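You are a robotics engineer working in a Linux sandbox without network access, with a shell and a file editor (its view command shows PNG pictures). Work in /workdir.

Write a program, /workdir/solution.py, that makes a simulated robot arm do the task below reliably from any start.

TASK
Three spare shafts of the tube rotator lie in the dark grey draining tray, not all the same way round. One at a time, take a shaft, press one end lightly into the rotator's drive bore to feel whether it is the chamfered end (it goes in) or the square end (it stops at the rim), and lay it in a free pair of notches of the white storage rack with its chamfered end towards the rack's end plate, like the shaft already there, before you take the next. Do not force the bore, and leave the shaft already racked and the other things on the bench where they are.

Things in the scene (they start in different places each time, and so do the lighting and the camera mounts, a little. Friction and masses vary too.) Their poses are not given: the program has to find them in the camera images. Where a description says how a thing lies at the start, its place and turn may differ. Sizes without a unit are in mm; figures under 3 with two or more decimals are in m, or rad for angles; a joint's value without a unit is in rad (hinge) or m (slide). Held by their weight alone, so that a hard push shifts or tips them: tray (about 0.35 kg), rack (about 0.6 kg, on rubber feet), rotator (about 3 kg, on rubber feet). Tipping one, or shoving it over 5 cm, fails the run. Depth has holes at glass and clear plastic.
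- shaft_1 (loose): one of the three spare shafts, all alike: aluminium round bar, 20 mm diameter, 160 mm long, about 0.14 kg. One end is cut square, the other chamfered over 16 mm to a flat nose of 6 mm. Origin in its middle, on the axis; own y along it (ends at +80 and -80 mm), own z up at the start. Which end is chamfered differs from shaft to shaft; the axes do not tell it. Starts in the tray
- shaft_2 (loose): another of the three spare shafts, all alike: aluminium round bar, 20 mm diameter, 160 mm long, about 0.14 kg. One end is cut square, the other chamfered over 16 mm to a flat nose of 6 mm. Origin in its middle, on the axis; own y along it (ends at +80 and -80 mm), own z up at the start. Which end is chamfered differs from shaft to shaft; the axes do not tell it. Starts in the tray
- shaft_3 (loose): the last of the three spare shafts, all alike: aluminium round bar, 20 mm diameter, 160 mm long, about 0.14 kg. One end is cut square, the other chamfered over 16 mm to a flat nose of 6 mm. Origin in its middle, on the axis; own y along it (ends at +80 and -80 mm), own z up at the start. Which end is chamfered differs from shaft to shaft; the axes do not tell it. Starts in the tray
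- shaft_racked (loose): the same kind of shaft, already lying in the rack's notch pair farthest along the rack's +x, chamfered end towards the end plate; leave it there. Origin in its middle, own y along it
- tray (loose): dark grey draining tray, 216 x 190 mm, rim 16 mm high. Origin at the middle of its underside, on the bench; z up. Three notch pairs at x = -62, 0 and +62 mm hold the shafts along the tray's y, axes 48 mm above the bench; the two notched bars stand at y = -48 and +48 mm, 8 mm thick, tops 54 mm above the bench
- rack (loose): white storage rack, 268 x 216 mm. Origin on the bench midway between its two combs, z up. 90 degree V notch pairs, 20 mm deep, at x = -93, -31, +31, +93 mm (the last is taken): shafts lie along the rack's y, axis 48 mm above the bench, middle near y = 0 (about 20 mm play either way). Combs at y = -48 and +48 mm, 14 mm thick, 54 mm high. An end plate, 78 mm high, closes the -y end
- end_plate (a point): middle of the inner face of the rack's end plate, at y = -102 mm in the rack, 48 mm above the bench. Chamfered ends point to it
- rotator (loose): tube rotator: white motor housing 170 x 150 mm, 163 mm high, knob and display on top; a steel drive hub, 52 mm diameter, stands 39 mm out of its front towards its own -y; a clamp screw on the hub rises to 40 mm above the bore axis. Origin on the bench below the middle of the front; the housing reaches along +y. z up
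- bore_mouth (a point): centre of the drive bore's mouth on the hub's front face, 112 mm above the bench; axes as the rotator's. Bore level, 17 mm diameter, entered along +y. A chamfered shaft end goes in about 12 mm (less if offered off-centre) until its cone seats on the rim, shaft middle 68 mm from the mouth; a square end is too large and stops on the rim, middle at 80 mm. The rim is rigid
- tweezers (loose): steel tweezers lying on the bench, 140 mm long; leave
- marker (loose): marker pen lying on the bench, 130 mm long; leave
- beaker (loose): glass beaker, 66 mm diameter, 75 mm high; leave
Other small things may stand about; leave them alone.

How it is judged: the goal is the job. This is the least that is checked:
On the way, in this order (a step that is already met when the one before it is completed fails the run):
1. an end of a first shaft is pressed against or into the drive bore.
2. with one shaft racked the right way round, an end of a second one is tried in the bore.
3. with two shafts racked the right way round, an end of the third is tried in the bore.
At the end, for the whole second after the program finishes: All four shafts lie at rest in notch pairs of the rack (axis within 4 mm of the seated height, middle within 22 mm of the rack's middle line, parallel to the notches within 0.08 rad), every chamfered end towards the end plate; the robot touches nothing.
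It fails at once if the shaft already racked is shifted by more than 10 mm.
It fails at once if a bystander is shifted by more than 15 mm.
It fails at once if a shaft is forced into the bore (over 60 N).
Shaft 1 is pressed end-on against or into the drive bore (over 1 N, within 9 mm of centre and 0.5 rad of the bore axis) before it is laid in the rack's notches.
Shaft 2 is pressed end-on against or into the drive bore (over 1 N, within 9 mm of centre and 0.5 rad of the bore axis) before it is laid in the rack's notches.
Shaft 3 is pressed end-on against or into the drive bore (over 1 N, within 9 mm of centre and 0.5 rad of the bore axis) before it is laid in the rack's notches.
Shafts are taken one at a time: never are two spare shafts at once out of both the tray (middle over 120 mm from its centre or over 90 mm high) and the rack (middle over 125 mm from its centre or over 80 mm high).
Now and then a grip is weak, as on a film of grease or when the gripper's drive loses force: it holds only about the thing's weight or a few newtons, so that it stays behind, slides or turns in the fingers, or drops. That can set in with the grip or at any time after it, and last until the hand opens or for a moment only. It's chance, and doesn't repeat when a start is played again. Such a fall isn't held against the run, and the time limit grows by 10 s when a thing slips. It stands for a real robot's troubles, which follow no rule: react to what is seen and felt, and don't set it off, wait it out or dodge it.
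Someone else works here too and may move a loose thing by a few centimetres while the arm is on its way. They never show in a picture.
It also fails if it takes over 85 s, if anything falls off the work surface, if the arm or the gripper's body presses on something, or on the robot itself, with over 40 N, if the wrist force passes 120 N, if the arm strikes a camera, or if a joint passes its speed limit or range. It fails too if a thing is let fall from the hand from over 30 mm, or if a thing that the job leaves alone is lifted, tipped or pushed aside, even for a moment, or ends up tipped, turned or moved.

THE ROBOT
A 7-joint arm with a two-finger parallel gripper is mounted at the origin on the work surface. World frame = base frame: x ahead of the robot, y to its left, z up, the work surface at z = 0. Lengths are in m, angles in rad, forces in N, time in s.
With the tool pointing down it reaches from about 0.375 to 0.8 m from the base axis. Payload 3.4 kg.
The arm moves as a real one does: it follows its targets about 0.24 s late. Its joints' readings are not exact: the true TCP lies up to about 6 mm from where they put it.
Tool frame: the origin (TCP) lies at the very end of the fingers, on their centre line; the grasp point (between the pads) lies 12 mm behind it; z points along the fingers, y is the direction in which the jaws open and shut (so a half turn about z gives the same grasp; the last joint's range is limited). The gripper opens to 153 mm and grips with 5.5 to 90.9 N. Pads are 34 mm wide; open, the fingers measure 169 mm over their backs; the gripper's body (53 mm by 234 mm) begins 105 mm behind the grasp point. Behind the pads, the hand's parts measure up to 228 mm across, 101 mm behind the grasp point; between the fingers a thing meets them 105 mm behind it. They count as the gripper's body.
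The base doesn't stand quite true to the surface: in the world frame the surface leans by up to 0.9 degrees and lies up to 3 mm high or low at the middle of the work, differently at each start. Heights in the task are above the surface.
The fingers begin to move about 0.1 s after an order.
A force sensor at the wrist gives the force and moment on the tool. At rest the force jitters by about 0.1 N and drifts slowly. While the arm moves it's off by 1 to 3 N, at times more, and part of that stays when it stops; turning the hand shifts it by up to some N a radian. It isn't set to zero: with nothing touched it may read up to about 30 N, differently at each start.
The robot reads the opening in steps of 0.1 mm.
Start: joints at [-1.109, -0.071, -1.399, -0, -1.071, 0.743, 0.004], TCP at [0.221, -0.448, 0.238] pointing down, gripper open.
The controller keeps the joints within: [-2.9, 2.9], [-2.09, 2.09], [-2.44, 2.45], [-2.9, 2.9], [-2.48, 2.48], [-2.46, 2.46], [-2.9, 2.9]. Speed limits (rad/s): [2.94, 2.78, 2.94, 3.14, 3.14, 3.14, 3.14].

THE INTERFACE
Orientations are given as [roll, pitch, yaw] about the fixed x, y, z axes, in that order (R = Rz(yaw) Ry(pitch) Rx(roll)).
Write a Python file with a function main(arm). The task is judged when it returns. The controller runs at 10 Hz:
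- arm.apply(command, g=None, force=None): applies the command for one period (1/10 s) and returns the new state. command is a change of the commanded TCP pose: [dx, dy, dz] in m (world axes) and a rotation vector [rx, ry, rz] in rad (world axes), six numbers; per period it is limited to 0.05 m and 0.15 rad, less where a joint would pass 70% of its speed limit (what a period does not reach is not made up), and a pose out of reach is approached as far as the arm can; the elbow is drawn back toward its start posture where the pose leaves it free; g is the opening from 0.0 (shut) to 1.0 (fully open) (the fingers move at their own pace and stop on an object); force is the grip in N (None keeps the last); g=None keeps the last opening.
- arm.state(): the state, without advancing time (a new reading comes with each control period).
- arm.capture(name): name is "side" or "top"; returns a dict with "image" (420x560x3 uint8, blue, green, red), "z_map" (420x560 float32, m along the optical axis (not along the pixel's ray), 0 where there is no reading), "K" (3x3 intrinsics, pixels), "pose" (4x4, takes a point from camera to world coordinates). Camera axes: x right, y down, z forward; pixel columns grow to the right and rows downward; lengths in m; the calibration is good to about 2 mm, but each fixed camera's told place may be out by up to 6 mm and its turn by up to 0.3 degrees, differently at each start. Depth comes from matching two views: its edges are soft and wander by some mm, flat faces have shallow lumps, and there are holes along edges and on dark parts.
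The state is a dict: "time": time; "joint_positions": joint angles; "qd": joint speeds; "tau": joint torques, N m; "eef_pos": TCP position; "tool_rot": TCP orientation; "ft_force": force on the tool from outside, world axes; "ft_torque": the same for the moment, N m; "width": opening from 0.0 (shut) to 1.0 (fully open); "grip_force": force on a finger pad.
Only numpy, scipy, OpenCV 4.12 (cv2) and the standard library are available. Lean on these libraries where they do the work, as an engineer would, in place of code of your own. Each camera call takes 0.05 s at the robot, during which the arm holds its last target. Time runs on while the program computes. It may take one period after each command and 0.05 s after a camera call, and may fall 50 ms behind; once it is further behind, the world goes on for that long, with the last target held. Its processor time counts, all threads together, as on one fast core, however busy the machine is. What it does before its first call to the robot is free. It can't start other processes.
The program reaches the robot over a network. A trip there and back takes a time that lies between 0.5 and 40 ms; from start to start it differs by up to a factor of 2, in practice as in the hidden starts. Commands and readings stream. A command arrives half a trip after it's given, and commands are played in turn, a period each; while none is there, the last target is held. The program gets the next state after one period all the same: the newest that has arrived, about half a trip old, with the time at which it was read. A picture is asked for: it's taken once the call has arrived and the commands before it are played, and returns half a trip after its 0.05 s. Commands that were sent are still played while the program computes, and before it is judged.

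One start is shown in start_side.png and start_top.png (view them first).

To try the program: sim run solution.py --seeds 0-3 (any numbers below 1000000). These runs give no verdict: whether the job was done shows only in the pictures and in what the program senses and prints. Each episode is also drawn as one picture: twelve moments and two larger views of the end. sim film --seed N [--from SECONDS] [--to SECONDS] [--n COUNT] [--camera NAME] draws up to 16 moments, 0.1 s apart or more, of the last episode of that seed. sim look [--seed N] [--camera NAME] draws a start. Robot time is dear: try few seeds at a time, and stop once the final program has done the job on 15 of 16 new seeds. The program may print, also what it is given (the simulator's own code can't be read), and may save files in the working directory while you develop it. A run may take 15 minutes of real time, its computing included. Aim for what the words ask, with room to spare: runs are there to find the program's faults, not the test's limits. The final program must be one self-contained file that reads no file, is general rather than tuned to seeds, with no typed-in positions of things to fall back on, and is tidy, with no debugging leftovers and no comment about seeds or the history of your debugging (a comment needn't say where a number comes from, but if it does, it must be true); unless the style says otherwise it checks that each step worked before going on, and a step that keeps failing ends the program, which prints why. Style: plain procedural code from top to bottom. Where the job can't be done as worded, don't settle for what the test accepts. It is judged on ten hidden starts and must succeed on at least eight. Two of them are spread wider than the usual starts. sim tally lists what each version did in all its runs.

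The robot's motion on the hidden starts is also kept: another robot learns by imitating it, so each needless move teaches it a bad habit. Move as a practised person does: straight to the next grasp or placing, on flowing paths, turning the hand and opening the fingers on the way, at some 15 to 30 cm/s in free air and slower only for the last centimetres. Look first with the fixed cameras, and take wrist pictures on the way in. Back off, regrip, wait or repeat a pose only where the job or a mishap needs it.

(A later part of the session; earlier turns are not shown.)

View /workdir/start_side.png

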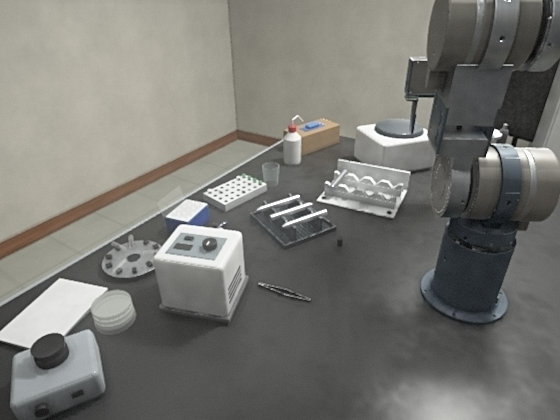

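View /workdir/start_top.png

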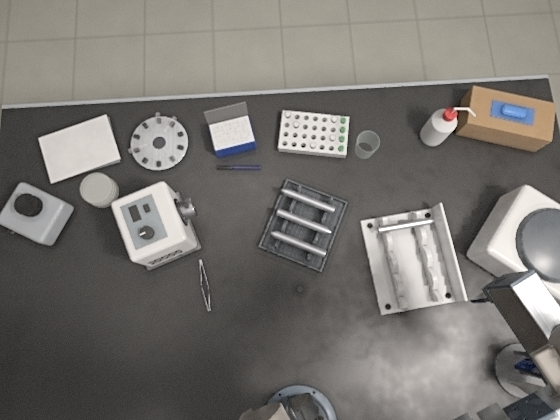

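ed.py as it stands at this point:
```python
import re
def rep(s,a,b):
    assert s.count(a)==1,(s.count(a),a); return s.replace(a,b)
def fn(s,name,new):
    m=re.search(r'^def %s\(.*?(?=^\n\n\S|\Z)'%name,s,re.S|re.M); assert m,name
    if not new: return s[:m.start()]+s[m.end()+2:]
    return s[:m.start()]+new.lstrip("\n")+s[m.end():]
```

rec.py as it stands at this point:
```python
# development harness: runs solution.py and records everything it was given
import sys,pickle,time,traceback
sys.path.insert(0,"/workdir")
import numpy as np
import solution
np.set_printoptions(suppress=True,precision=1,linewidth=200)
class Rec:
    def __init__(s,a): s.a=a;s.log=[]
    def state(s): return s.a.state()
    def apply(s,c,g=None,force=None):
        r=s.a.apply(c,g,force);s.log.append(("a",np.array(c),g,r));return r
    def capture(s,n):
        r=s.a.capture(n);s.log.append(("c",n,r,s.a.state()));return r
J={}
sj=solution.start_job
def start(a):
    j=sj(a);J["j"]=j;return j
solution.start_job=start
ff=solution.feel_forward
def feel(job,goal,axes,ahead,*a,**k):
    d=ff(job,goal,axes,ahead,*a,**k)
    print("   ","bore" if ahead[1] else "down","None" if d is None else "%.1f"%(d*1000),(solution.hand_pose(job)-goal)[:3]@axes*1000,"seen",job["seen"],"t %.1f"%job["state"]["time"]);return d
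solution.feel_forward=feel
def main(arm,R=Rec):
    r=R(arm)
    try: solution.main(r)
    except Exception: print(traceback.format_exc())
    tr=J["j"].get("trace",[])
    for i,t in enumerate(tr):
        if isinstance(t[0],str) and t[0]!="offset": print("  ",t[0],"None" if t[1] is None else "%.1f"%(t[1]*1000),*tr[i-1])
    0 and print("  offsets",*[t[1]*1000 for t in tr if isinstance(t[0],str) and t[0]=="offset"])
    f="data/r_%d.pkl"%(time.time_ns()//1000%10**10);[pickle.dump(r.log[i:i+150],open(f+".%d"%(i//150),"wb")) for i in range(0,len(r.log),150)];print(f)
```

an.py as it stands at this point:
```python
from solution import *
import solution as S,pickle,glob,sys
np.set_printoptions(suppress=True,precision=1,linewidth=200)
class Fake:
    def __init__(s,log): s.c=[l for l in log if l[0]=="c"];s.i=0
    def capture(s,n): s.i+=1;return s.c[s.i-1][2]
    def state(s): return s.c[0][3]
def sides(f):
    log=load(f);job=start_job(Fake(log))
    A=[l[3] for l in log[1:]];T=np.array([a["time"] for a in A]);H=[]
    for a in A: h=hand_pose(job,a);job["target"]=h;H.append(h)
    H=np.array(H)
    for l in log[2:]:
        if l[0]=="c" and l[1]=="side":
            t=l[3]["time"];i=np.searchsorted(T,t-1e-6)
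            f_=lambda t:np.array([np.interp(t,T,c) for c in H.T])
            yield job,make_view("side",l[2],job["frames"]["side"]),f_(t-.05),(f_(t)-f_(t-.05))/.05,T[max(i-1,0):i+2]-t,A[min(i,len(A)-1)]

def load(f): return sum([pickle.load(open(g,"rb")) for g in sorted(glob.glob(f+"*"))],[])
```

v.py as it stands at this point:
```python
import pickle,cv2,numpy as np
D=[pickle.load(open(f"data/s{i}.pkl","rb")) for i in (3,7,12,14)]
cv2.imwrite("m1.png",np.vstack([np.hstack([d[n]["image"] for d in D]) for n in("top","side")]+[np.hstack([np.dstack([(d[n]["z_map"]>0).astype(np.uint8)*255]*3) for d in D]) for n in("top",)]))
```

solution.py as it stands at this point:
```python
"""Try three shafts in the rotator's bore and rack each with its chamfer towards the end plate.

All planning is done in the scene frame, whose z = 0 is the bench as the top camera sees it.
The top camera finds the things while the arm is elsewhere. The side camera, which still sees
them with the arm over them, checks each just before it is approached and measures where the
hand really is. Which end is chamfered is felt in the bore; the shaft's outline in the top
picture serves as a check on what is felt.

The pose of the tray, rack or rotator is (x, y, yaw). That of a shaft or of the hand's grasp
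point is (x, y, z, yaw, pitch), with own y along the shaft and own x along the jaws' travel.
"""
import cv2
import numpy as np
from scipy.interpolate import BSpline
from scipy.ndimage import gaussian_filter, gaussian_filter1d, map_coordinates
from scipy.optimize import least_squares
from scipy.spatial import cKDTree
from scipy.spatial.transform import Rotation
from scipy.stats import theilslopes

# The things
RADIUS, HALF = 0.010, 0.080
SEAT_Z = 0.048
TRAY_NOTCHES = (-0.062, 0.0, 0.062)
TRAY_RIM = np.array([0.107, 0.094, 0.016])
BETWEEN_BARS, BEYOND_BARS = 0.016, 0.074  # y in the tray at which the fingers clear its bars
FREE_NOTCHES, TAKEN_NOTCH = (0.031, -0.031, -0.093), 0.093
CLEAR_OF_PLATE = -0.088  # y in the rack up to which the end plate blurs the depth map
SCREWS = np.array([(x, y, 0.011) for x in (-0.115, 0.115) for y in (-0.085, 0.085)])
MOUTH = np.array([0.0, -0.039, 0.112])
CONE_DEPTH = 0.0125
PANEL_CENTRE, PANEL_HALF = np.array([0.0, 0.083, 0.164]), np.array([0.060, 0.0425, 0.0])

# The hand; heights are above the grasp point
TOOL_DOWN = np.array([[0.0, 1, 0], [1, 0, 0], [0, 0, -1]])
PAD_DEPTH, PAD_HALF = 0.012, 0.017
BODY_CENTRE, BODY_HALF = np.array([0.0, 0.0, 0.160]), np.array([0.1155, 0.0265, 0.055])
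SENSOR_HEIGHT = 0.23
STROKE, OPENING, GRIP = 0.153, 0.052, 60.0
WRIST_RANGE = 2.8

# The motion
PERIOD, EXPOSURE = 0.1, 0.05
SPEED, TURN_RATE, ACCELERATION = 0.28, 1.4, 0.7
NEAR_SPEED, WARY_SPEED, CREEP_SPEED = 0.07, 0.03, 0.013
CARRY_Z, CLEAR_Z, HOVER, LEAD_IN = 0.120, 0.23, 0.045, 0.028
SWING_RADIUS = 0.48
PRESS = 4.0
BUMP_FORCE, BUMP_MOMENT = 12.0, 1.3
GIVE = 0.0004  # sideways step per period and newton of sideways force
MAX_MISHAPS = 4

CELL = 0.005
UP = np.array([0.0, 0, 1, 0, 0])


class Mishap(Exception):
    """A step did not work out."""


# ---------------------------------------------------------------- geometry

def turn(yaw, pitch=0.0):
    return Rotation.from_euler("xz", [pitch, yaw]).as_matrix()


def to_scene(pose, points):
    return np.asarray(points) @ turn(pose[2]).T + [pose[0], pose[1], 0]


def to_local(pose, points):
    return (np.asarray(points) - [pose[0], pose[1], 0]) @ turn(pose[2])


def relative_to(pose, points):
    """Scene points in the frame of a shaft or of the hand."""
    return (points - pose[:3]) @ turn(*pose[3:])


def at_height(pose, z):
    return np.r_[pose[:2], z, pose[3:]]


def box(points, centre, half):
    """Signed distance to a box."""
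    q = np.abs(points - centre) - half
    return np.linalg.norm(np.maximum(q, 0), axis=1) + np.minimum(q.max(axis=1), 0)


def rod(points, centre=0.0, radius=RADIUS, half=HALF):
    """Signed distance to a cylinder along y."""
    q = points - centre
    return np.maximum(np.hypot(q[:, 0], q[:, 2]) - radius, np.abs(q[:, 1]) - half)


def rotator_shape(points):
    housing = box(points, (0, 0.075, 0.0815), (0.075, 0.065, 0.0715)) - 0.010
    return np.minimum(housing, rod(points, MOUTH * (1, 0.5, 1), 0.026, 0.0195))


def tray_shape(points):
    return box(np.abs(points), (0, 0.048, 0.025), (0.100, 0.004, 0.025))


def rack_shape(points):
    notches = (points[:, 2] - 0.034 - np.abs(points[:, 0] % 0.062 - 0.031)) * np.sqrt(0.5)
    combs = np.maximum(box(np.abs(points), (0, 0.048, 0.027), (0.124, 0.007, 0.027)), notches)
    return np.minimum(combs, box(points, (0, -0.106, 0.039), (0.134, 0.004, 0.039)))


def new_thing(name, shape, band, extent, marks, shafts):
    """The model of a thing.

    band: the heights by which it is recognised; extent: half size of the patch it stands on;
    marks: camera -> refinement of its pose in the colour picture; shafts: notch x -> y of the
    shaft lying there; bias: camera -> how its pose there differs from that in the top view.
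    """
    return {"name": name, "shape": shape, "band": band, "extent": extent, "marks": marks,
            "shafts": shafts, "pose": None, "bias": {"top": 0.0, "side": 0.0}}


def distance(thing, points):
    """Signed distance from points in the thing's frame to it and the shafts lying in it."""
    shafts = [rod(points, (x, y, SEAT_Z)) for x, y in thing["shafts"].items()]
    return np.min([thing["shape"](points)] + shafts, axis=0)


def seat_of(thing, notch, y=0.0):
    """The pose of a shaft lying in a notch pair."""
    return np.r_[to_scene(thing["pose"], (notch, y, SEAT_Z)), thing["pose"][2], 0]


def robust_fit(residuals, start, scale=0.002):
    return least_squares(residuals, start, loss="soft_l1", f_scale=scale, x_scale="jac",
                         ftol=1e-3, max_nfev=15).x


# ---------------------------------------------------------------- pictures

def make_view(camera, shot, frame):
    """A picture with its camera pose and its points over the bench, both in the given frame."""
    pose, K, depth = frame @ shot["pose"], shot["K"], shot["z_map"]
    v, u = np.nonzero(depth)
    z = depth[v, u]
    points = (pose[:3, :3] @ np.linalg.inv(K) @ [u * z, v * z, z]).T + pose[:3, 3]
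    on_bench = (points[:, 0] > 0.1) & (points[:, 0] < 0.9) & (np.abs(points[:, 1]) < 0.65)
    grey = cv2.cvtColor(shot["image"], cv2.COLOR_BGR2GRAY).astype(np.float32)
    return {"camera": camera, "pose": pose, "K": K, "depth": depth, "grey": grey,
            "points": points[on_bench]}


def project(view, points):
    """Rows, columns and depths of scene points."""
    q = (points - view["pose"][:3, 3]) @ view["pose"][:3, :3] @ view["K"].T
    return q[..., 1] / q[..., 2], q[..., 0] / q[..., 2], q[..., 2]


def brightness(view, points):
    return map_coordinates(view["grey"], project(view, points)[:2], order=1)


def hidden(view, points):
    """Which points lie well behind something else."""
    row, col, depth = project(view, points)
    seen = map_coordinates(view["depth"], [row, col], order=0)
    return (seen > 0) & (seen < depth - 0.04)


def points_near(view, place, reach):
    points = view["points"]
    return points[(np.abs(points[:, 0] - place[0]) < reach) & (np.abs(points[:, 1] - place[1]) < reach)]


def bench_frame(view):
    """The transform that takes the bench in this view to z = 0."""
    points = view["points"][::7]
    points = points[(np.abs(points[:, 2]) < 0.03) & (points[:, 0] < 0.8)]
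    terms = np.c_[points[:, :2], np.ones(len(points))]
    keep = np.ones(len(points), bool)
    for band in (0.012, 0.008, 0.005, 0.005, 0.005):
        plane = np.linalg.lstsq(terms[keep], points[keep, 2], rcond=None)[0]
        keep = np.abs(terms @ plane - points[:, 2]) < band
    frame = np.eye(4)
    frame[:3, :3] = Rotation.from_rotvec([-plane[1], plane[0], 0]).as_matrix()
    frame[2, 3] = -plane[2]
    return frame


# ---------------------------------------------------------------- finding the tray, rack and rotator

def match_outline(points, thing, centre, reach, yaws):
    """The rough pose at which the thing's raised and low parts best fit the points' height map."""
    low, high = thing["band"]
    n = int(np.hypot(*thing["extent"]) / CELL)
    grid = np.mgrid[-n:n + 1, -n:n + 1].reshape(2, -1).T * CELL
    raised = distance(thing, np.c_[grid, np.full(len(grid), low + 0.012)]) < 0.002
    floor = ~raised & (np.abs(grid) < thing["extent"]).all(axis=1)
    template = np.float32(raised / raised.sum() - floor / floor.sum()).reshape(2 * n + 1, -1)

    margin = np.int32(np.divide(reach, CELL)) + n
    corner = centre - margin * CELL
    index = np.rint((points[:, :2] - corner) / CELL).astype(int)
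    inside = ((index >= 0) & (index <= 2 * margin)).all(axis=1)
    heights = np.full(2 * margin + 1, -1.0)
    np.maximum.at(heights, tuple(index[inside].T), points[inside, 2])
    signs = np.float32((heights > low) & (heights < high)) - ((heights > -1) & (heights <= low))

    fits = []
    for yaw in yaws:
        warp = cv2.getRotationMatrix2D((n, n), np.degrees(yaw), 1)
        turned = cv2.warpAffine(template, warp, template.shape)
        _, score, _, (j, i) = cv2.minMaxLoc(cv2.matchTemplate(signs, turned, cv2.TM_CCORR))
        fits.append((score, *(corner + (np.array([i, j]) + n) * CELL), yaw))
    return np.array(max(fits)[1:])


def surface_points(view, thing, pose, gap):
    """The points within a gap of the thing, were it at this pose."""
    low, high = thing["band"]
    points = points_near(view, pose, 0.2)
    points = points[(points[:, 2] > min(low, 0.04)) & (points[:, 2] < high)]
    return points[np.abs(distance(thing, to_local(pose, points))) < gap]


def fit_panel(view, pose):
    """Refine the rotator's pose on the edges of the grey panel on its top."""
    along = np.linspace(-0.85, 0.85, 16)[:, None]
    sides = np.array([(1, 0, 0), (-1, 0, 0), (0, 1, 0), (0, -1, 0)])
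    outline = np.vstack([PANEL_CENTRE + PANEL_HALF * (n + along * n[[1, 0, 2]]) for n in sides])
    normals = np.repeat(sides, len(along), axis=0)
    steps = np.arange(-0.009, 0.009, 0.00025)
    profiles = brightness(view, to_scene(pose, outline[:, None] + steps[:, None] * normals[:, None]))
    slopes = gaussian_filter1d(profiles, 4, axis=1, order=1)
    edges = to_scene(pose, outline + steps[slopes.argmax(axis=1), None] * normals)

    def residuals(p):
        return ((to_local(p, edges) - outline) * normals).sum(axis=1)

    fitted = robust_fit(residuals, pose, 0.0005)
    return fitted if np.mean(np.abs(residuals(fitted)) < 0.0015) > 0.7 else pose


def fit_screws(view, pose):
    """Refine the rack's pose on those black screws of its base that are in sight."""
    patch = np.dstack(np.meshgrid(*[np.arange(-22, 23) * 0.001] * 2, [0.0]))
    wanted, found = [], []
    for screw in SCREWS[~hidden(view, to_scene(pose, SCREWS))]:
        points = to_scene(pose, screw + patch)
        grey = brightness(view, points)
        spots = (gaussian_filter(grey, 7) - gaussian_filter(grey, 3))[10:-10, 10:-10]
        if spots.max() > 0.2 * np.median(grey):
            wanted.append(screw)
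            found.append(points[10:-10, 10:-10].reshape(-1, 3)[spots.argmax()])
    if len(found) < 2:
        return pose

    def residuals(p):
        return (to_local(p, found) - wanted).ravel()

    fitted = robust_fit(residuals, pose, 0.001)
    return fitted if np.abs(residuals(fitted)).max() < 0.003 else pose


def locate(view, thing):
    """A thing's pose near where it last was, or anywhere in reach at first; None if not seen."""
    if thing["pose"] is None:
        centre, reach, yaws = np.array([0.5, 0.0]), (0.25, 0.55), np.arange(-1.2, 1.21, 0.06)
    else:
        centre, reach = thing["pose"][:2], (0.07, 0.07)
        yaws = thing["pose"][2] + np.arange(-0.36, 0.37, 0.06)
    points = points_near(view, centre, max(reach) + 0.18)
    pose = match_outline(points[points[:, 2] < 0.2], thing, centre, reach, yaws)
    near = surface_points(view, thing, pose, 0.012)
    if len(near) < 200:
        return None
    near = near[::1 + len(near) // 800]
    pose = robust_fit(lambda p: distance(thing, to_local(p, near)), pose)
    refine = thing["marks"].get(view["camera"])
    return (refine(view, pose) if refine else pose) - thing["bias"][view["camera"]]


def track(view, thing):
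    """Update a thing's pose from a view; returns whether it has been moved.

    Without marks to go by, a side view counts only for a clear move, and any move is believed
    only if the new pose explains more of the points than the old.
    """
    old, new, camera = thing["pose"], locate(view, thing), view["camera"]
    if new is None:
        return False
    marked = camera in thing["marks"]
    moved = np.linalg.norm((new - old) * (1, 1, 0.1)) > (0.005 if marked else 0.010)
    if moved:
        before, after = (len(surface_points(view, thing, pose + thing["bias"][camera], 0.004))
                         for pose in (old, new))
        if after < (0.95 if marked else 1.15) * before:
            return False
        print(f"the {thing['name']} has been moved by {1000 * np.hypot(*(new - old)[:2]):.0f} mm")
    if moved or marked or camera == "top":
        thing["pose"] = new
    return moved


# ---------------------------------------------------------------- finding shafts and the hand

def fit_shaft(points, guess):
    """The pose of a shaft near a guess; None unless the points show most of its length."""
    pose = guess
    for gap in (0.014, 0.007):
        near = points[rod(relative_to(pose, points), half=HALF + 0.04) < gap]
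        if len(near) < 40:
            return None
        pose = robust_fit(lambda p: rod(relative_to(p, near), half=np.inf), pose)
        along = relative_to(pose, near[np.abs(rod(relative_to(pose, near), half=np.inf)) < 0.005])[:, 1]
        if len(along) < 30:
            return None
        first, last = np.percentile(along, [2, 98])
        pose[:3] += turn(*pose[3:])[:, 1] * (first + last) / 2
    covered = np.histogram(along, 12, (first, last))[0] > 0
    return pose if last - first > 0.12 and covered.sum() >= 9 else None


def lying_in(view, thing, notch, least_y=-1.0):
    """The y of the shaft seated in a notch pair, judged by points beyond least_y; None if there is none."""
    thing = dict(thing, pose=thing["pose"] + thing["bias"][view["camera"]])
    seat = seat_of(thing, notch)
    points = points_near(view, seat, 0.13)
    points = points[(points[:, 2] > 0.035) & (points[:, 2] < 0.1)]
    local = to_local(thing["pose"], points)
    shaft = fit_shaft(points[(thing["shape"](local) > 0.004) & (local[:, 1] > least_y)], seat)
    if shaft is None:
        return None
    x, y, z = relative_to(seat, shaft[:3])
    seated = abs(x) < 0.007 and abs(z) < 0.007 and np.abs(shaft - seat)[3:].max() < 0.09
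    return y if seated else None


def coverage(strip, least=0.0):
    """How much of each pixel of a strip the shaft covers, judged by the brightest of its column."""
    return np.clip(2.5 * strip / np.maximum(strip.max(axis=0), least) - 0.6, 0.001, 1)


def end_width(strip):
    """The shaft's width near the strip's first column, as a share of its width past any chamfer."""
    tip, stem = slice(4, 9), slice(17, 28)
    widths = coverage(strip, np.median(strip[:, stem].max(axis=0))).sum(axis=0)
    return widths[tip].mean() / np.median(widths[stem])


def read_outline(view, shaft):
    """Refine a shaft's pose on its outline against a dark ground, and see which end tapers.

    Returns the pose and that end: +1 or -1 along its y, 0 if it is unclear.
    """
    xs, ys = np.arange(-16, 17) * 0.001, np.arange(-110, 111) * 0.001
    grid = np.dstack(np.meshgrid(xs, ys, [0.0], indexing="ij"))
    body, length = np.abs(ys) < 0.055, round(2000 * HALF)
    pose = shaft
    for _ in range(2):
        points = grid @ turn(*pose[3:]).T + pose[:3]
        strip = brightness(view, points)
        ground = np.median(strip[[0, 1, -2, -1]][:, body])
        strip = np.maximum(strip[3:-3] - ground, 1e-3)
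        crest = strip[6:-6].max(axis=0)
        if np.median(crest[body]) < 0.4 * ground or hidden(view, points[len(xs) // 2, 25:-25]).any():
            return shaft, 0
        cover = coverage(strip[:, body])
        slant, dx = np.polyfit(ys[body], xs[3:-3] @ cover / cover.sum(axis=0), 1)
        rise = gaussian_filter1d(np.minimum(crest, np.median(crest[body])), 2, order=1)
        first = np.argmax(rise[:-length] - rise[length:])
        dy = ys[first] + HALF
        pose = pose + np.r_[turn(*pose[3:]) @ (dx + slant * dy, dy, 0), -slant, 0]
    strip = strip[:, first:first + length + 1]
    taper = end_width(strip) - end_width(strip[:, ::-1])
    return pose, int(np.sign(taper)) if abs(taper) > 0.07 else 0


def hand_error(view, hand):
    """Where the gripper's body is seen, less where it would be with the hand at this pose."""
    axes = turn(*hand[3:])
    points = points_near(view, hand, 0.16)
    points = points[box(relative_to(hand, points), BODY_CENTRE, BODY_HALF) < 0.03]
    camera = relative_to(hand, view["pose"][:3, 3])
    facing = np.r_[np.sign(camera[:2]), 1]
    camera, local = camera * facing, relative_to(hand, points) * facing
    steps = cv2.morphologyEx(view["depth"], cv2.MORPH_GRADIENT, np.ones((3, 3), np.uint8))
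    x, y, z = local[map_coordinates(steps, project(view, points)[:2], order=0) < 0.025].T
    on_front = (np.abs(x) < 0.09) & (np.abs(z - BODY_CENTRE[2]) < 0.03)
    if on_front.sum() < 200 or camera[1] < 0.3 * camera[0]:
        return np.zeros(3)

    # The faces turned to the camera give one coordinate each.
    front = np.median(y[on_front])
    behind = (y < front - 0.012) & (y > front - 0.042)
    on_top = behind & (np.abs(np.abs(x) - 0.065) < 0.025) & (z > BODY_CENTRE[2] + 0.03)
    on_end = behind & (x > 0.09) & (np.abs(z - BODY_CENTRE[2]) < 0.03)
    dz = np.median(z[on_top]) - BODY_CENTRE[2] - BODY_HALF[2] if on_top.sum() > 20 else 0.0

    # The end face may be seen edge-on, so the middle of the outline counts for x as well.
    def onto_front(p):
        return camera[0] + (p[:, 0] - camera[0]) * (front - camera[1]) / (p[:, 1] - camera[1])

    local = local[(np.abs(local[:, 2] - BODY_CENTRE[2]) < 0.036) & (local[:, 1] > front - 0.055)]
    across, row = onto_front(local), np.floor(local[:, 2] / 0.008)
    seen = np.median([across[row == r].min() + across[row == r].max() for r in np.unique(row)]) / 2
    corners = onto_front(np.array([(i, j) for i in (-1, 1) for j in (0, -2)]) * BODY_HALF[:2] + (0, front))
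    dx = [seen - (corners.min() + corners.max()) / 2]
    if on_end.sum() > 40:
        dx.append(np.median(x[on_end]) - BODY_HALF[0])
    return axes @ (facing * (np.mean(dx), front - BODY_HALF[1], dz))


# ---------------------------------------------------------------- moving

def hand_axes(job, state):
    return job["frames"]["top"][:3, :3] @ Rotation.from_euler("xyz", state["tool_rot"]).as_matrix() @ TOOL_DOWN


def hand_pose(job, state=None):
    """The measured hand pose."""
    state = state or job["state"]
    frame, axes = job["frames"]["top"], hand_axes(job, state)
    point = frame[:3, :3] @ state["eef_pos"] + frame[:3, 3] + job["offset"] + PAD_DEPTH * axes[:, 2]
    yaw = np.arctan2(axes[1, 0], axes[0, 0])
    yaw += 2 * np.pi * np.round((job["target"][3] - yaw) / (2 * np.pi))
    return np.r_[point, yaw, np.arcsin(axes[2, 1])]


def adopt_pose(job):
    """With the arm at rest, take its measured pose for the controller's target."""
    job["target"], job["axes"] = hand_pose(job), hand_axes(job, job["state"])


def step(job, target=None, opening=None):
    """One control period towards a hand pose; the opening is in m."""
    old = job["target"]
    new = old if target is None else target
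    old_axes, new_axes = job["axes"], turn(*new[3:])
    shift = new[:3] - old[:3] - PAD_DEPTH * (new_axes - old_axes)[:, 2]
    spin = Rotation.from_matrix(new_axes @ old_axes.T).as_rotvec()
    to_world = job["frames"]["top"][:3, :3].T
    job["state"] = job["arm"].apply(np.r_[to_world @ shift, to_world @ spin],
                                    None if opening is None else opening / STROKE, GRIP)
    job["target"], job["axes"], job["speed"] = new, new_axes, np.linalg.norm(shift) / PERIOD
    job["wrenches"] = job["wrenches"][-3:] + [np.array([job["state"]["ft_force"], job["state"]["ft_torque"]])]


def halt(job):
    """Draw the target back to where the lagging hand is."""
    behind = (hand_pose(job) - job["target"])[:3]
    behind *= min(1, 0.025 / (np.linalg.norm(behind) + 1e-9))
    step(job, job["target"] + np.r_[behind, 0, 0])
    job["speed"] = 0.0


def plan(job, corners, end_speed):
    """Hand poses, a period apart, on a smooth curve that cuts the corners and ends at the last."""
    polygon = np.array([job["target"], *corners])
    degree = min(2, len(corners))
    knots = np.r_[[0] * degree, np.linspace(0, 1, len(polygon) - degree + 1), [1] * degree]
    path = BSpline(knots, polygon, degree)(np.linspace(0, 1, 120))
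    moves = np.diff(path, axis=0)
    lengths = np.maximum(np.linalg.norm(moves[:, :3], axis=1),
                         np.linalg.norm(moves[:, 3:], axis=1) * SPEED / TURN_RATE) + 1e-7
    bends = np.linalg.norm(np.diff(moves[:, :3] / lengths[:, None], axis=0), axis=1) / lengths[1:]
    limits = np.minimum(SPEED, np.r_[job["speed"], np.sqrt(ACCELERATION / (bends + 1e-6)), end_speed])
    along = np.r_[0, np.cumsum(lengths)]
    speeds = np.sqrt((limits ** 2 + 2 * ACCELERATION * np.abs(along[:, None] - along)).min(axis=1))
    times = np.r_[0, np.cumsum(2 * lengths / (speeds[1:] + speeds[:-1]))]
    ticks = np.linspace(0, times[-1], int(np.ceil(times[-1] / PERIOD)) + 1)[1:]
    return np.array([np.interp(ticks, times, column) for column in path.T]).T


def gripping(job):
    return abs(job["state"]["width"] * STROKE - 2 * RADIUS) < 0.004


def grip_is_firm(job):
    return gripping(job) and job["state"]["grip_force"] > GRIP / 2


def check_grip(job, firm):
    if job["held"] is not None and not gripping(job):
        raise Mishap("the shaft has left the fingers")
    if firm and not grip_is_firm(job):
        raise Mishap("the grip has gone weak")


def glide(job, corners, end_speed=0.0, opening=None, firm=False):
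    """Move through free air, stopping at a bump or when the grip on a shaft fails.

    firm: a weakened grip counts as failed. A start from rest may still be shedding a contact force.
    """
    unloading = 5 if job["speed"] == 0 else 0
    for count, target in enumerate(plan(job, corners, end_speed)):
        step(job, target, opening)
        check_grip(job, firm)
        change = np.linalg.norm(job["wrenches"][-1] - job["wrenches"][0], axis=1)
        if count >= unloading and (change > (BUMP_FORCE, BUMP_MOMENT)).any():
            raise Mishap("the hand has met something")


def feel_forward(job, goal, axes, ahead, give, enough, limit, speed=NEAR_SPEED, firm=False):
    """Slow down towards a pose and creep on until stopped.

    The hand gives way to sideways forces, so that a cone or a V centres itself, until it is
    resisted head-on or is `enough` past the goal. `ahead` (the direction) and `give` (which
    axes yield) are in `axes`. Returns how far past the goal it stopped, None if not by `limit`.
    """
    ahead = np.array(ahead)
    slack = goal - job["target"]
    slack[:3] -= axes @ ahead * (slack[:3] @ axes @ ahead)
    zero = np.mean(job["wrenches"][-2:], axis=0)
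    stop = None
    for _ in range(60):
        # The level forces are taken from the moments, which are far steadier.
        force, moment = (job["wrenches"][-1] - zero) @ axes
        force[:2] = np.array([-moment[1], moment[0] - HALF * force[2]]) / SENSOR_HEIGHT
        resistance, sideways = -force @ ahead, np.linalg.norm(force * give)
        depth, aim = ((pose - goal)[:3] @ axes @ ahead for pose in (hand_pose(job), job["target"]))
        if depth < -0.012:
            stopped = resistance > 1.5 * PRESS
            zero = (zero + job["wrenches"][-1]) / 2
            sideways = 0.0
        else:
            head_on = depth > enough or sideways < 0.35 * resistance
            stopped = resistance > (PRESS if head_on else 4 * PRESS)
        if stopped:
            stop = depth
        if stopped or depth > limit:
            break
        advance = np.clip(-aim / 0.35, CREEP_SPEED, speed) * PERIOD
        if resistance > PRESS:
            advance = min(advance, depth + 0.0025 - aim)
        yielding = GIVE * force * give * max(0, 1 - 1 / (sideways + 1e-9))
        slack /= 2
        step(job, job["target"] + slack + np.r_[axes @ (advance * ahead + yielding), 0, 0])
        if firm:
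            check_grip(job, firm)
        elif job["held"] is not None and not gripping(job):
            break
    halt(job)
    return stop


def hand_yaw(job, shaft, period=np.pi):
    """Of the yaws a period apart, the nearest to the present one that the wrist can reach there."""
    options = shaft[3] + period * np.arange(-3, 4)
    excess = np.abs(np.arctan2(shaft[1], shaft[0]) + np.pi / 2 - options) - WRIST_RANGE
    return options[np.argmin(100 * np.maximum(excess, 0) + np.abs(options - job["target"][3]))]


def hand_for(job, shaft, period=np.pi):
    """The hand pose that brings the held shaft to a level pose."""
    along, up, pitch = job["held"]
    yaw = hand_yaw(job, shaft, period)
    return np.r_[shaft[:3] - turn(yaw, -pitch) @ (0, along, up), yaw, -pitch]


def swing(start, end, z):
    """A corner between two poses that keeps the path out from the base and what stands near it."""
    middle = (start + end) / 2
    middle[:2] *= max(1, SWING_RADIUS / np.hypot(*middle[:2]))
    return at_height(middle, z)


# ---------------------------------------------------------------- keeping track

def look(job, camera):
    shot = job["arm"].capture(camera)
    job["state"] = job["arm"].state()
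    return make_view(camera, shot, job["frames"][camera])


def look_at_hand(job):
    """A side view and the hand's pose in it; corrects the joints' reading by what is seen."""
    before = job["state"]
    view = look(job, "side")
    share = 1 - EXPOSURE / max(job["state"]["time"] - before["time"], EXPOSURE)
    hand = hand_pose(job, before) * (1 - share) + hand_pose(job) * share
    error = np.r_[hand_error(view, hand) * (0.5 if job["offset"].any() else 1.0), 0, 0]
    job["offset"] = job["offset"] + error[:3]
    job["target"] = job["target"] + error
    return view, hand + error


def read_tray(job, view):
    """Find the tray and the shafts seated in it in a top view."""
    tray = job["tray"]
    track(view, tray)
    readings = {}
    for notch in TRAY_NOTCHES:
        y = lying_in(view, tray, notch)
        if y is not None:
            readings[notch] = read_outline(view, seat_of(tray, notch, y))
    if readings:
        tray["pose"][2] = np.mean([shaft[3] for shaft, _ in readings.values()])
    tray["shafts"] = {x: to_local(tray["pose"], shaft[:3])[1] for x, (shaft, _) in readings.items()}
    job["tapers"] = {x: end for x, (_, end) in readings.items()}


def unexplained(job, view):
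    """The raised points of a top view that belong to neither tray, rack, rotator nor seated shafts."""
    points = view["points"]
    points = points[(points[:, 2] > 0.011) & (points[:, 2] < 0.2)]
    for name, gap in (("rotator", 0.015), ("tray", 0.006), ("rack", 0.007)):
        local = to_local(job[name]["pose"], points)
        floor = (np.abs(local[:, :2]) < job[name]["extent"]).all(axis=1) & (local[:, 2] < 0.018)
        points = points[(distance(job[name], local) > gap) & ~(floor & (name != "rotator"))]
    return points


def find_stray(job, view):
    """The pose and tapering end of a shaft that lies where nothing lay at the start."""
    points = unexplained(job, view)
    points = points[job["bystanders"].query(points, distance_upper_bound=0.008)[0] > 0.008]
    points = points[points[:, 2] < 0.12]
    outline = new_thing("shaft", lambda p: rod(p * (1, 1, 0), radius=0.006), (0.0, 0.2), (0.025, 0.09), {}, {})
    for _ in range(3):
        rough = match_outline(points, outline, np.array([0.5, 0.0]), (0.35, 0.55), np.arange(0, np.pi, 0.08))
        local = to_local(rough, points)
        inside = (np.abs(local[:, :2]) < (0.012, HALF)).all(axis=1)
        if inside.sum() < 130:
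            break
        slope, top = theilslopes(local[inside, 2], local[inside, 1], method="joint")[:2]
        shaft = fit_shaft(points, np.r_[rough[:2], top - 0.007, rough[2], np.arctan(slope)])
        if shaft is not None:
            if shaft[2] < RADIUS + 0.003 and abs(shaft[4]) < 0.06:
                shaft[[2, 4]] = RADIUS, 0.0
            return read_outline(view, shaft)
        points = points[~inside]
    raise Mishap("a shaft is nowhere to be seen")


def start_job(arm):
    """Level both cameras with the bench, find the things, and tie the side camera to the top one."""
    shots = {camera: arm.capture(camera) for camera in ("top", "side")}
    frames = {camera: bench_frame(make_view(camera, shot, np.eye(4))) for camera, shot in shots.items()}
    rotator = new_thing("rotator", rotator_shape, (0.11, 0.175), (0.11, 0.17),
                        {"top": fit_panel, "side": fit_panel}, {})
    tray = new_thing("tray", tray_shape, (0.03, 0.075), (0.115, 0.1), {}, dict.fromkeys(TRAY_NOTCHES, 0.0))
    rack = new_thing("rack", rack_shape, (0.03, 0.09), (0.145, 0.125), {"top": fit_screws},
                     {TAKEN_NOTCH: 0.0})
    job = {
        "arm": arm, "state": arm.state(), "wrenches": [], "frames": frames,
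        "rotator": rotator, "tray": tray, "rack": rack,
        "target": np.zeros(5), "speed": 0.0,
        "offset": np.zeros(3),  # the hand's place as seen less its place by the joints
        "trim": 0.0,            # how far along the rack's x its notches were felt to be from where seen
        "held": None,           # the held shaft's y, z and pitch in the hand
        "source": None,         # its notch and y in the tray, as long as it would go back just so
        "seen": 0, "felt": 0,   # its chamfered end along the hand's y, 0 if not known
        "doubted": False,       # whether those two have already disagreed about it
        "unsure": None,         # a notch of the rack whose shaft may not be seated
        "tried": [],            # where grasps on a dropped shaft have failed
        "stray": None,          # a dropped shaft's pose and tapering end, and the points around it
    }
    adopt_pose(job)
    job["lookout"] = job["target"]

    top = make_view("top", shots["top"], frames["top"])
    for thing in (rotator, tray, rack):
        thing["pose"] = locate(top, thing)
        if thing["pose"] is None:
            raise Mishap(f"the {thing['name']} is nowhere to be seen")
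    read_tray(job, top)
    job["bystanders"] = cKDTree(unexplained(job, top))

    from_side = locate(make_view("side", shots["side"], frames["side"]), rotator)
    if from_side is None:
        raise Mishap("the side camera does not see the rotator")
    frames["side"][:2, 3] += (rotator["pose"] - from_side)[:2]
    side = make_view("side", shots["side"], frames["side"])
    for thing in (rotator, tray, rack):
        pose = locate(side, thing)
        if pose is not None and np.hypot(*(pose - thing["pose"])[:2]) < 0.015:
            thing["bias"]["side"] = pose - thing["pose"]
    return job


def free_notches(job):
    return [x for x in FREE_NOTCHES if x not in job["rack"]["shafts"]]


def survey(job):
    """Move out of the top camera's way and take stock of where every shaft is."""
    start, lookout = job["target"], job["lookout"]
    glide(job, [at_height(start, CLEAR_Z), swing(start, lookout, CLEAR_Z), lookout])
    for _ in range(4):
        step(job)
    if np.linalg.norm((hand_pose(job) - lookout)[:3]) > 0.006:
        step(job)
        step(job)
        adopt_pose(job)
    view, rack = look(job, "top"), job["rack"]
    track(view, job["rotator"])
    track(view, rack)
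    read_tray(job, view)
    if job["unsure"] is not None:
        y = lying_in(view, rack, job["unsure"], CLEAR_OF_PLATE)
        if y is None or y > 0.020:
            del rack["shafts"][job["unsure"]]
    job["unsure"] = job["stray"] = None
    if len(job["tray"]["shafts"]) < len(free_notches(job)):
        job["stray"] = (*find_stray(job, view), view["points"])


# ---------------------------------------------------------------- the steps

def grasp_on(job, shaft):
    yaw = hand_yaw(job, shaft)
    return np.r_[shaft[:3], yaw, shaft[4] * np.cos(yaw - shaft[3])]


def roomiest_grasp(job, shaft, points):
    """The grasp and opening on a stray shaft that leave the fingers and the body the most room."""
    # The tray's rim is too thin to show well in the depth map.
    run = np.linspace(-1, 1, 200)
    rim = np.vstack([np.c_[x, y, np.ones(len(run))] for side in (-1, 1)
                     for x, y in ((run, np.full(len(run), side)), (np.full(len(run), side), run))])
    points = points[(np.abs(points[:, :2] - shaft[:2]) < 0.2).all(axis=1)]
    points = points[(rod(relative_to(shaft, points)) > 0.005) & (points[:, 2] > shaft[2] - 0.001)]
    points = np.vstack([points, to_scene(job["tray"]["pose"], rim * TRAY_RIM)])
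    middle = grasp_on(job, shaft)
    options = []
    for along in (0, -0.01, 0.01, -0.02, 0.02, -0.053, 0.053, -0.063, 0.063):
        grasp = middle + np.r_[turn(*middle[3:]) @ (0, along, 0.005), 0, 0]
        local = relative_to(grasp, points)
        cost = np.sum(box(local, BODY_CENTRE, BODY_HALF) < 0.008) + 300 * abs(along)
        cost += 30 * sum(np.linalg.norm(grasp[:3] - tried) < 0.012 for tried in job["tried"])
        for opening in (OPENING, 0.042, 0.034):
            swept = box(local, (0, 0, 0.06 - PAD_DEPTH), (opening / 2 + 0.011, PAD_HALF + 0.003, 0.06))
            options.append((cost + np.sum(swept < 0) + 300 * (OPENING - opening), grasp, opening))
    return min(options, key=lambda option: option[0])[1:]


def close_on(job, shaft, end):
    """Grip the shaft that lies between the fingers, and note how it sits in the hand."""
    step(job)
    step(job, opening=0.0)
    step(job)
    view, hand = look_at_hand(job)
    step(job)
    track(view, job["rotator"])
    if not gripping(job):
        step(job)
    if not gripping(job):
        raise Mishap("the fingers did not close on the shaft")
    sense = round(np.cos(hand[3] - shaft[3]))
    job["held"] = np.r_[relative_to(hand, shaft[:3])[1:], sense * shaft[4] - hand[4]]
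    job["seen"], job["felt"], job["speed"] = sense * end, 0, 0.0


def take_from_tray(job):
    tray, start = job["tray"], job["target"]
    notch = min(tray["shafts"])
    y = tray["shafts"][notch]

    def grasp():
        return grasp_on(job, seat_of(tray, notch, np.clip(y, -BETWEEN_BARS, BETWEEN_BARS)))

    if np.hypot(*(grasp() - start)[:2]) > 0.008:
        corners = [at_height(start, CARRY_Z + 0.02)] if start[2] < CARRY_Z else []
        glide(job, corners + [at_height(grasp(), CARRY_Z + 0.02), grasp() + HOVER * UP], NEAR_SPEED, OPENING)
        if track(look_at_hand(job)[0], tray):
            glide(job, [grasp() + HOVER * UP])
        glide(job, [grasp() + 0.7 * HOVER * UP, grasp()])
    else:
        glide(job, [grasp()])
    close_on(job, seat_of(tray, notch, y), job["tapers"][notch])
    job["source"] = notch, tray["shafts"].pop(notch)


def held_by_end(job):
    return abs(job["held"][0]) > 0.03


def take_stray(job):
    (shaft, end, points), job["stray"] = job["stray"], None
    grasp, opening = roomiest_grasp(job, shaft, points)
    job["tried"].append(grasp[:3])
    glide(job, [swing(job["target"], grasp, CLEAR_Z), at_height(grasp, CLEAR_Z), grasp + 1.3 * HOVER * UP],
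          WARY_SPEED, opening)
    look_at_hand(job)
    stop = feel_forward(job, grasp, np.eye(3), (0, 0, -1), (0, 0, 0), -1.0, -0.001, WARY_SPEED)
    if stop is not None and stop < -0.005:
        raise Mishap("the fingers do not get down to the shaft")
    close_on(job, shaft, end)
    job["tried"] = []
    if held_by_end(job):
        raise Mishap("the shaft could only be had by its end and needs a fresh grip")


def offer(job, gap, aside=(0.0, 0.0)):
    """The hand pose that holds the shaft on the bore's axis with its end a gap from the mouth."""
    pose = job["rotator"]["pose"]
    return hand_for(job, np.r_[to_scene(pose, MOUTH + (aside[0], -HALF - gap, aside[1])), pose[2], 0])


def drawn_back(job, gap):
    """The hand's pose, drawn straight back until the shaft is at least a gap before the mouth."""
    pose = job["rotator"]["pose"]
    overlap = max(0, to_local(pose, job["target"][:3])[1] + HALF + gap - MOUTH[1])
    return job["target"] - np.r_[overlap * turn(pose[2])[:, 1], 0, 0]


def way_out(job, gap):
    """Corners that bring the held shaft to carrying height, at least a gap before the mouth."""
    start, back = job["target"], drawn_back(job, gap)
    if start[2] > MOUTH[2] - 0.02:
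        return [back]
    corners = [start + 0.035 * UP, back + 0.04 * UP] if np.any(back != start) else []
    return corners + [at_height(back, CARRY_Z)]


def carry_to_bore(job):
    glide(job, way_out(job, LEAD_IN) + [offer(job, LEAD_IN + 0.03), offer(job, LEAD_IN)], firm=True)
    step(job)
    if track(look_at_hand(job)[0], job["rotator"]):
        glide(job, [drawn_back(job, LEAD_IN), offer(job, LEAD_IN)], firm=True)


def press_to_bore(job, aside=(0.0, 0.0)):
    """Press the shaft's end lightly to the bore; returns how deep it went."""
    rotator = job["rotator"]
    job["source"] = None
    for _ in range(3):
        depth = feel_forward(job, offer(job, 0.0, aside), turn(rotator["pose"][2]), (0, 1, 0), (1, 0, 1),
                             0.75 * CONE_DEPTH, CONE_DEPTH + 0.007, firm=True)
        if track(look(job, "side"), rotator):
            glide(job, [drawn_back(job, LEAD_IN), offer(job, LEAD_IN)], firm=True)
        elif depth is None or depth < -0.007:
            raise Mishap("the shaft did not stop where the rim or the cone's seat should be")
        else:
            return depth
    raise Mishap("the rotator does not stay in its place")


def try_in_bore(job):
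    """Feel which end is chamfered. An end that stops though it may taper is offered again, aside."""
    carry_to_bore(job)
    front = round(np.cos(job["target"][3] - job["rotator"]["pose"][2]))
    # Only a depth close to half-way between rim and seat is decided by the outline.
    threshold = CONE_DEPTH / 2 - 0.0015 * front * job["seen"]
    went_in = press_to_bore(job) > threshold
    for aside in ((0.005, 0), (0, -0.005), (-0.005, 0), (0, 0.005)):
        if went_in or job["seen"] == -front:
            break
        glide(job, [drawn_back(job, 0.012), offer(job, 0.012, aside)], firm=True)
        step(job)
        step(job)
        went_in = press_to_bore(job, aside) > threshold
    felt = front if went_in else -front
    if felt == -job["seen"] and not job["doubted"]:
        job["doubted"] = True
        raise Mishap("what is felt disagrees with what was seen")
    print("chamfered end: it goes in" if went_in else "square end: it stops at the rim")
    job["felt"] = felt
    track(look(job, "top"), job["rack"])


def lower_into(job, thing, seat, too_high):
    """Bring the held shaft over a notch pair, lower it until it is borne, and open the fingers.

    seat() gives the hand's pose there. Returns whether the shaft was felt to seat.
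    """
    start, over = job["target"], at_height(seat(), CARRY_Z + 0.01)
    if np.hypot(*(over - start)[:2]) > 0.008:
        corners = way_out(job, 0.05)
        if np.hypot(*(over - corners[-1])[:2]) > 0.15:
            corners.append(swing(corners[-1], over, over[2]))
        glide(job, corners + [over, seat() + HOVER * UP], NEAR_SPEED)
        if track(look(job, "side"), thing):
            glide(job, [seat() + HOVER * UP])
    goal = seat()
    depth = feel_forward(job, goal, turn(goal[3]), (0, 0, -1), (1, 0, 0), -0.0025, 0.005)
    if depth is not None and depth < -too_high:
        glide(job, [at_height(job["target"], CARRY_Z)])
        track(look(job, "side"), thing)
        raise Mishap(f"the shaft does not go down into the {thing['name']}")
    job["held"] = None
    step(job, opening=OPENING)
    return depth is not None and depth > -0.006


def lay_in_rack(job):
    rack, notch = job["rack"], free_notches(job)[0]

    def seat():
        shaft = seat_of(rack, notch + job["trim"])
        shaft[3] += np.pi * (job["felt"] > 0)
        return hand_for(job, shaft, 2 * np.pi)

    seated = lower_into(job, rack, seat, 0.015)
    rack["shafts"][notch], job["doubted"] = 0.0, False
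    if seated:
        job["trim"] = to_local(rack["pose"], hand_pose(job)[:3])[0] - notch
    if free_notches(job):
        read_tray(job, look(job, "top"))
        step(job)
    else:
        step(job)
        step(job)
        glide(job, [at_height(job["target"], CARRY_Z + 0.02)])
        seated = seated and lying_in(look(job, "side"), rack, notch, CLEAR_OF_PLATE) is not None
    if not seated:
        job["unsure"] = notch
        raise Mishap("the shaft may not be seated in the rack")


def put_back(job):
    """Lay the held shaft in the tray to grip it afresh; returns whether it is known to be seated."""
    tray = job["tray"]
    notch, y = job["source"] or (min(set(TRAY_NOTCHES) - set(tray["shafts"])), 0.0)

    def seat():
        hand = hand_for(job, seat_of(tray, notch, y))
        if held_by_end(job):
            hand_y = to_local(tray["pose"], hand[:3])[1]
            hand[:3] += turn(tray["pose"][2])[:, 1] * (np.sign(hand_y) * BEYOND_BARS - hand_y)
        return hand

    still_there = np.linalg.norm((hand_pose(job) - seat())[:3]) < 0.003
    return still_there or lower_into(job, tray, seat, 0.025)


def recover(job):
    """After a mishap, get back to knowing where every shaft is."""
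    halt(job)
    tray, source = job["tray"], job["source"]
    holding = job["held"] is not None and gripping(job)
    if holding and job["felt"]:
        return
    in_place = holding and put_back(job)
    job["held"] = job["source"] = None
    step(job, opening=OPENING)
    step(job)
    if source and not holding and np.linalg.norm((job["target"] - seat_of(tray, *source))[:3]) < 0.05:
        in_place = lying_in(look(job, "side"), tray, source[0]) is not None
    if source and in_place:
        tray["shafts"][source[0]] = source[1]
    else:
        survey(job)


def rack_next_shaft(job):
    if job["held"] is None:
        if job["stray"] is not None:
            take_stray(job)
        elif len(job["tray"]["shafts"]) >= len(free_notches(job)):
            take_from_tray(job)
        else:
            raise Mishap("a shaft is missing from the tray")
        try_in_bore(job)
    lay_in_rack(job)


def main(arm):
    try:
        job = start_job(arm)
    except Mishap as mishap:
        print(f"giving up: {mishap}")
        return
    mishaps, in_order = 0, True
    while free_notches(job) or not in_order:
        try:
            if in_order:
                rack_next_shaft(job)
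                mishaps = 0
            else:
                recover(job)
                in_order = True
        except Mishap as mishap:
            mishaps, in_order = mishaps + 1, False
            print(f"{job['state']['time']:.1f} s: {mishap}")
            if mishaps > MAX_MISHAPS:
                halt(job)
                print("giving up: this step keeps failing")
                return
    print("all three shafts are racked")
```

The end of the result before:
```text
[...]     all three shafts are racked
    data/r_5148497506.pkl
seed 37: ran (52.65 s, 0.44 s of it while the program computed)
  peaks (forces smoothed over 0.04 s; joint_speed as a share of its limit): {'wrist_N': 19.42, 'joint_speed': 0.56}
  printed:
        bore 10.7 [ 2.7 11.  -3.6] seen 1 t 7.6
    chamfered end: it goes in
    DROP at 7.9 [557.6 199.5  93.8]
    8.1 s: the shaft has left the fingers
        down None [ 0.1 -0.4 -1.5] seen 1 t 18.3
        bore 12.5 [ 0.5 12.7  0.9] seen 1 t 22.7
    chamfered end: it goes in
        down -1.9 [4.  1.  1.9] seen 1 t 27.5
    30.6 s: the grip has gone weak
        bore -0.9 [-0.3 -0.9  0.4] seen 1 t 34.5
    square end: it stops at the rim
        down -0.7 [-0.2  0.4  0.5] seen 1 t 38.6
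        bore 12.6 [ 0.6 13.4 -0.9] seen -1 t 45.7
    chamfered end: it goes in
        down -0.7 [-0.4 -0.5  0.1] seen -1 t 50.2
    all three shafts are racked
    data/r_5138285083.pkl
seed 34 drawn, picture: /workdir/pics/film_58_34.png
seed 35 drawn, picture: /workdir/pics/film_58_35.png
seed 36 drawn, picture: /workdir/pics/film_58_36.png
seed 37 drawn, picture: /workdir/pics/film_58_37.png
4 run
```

```bash
cd /workdir; python3 - <<'E'
from ed import *
s=open('solution.py').read()
s=rep(s,'''    if held_by_end(job):
        raise Mishap("the shaft could only be had by its end and needs a fresh grip")
''','''    if held_by_end(job):
        print("the shaft could only be had by its end: laying it in the tray for a fresh grip")
        recover(job)
''')
s=fn(s,"rack_next_shaft",'''
def rack_next_shaft(job):
    while job["held"] is None:
        if job["stray"] is not None:
            take_stray(job)
        elif len(job["tray"]["shafts"]) >= len(free_notches(job)):
            take_from_tray(job)
        else:
            raise Mishap("a shaft is missing from the tray")
    if not job["felt"]:
        try_in_bore(job)
    lay_in_rack(job)
''')
s=rep(s,"MAX_MISHAPS = 4","MAX_MISHAPS = 5")
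s=rep(s,"0.083, 0.164","0.0835, 0.164")
s=rep(s,"depth < -0.007:","depth < -0.009:")
s=rep(s,'''            return read_outline(view, shaft)
''','''            on_white = (np.abs(to_local(job["rack"]["pose"], shaft[:3])[:2]) < job["rack"]["extent"]).all()
            return (shaft, 0) if on_white else read_outline(view, shaft)
''')
open('solution.py','w').write(s)
E
rm -f data/r_*; sim run rec.py --seeds 40-41; cat > v.py <<'E'
from an import *
f=sorted(glob.glob("data/r_*.0"))[0][:-2];log=load(f)
T=np.array([l[3]["time"] for l in log]);P=np.array([l[3]["eef_pos"] for l in log]);W=np.array([l[3]["width"] for l in log]);Y=np.unwrap([l[3]["tool_rot"][2] for l in log]);F=np.array([l[3]["ft_force"][2] for l in log])
V=np.linalg.norm(np.diff(P,axis=0),axis=1)/np.diff(T)
im=np.full((900,2000,3),255,np.uint8)
def pl(t,y,c): cv2.polylines(im,[np.int32(np.c_[t*50,y])],False,c,2)
for k in range(0,400,100):cv2.line(im,(0,400-k),(2000,400-k),(200,200,200))
pl(T[1:],400-V*1000,(0,0,255));pl(T,700-P[:,2]*1000,(255,0,0));pl(T,700-W*100,(0,150,0));pl(T,600-Y*25,(0,0,0));pl(T,850-(F-F[0])*3,(150,0,150))
cv2.imwrite("m.png",im)
E
python3 v.py
```

View /workdir/m.png

```text
seed 40: ran (35.88 s, 0.3 s of it while the program computed)
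  peaks (forces smoothed over 0.04 s; joint_speed as a share of its limit): {'wrist_N': 20.47, 'joint_speed': 0.53}
  printed:
        bore 14.3 [-2.  14.5 -0.1] seen 1 t 7.6
    chamfered end: it goes in
        down -0.4 [ 2.1  0.2 -0.5] seen 1 t 12.1
        bore 13.1 [-1.8 13.8 -0.2] seen -1 t 18.8
    chamfered end: it goes in
        down 1.3 [-0.3 -0.1 -1.7] seen -1 t 23.4
        bore 2.1 [-0.2  2.2  0.2] seen -1 t 29.4
    square end: it stops at the rim
        down 1.2 [-0.7 -0.2 -1.6] seen -1 t 33.4
    all three shafts are racked
    data/r_5220646362.pkl
seed 41: ran (36.96 s, 0.28 s of it while the program computed)
  peaks (forces smoothed over 0.04 s; joint_speed as a share of its limit): {'wrist_N': 26.97, 'joint_speed': 0.59}; upsets: ['rotator was moved 15 mm at 4.9 s']
  printed:
    the rotator has been moved by 15 mm
        bore 9.0 [-0.1  9.  -2. ] seen 1 t 8.1
    chamfered end: it goes in
        down -2.4 [3.9 0.8 1.6] seen 1 t 12.5
        bore 8.9 [ 0.8  9.  -1.4] seen -1 t 19.3
    chamfered end: it goes in
        down -2.3 [ 0.8 -0.5  2.1] seen -1 t 24.0
        bore -3.2 [-0.1 -3.1  0.3] seen -1 t 30.1
    square end: it stops at the rim
        down -1.7 [-0.7 -0.1  1.3] seen -1 t 34.5
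    all three shafts are racked
    data/r_5221641469.pkl
seed 40 drawn, picture: /workdir/pics/film_60_40.png
seed 41 drawn, picture: /workdir/pics/film_60_41.png
2 run
```

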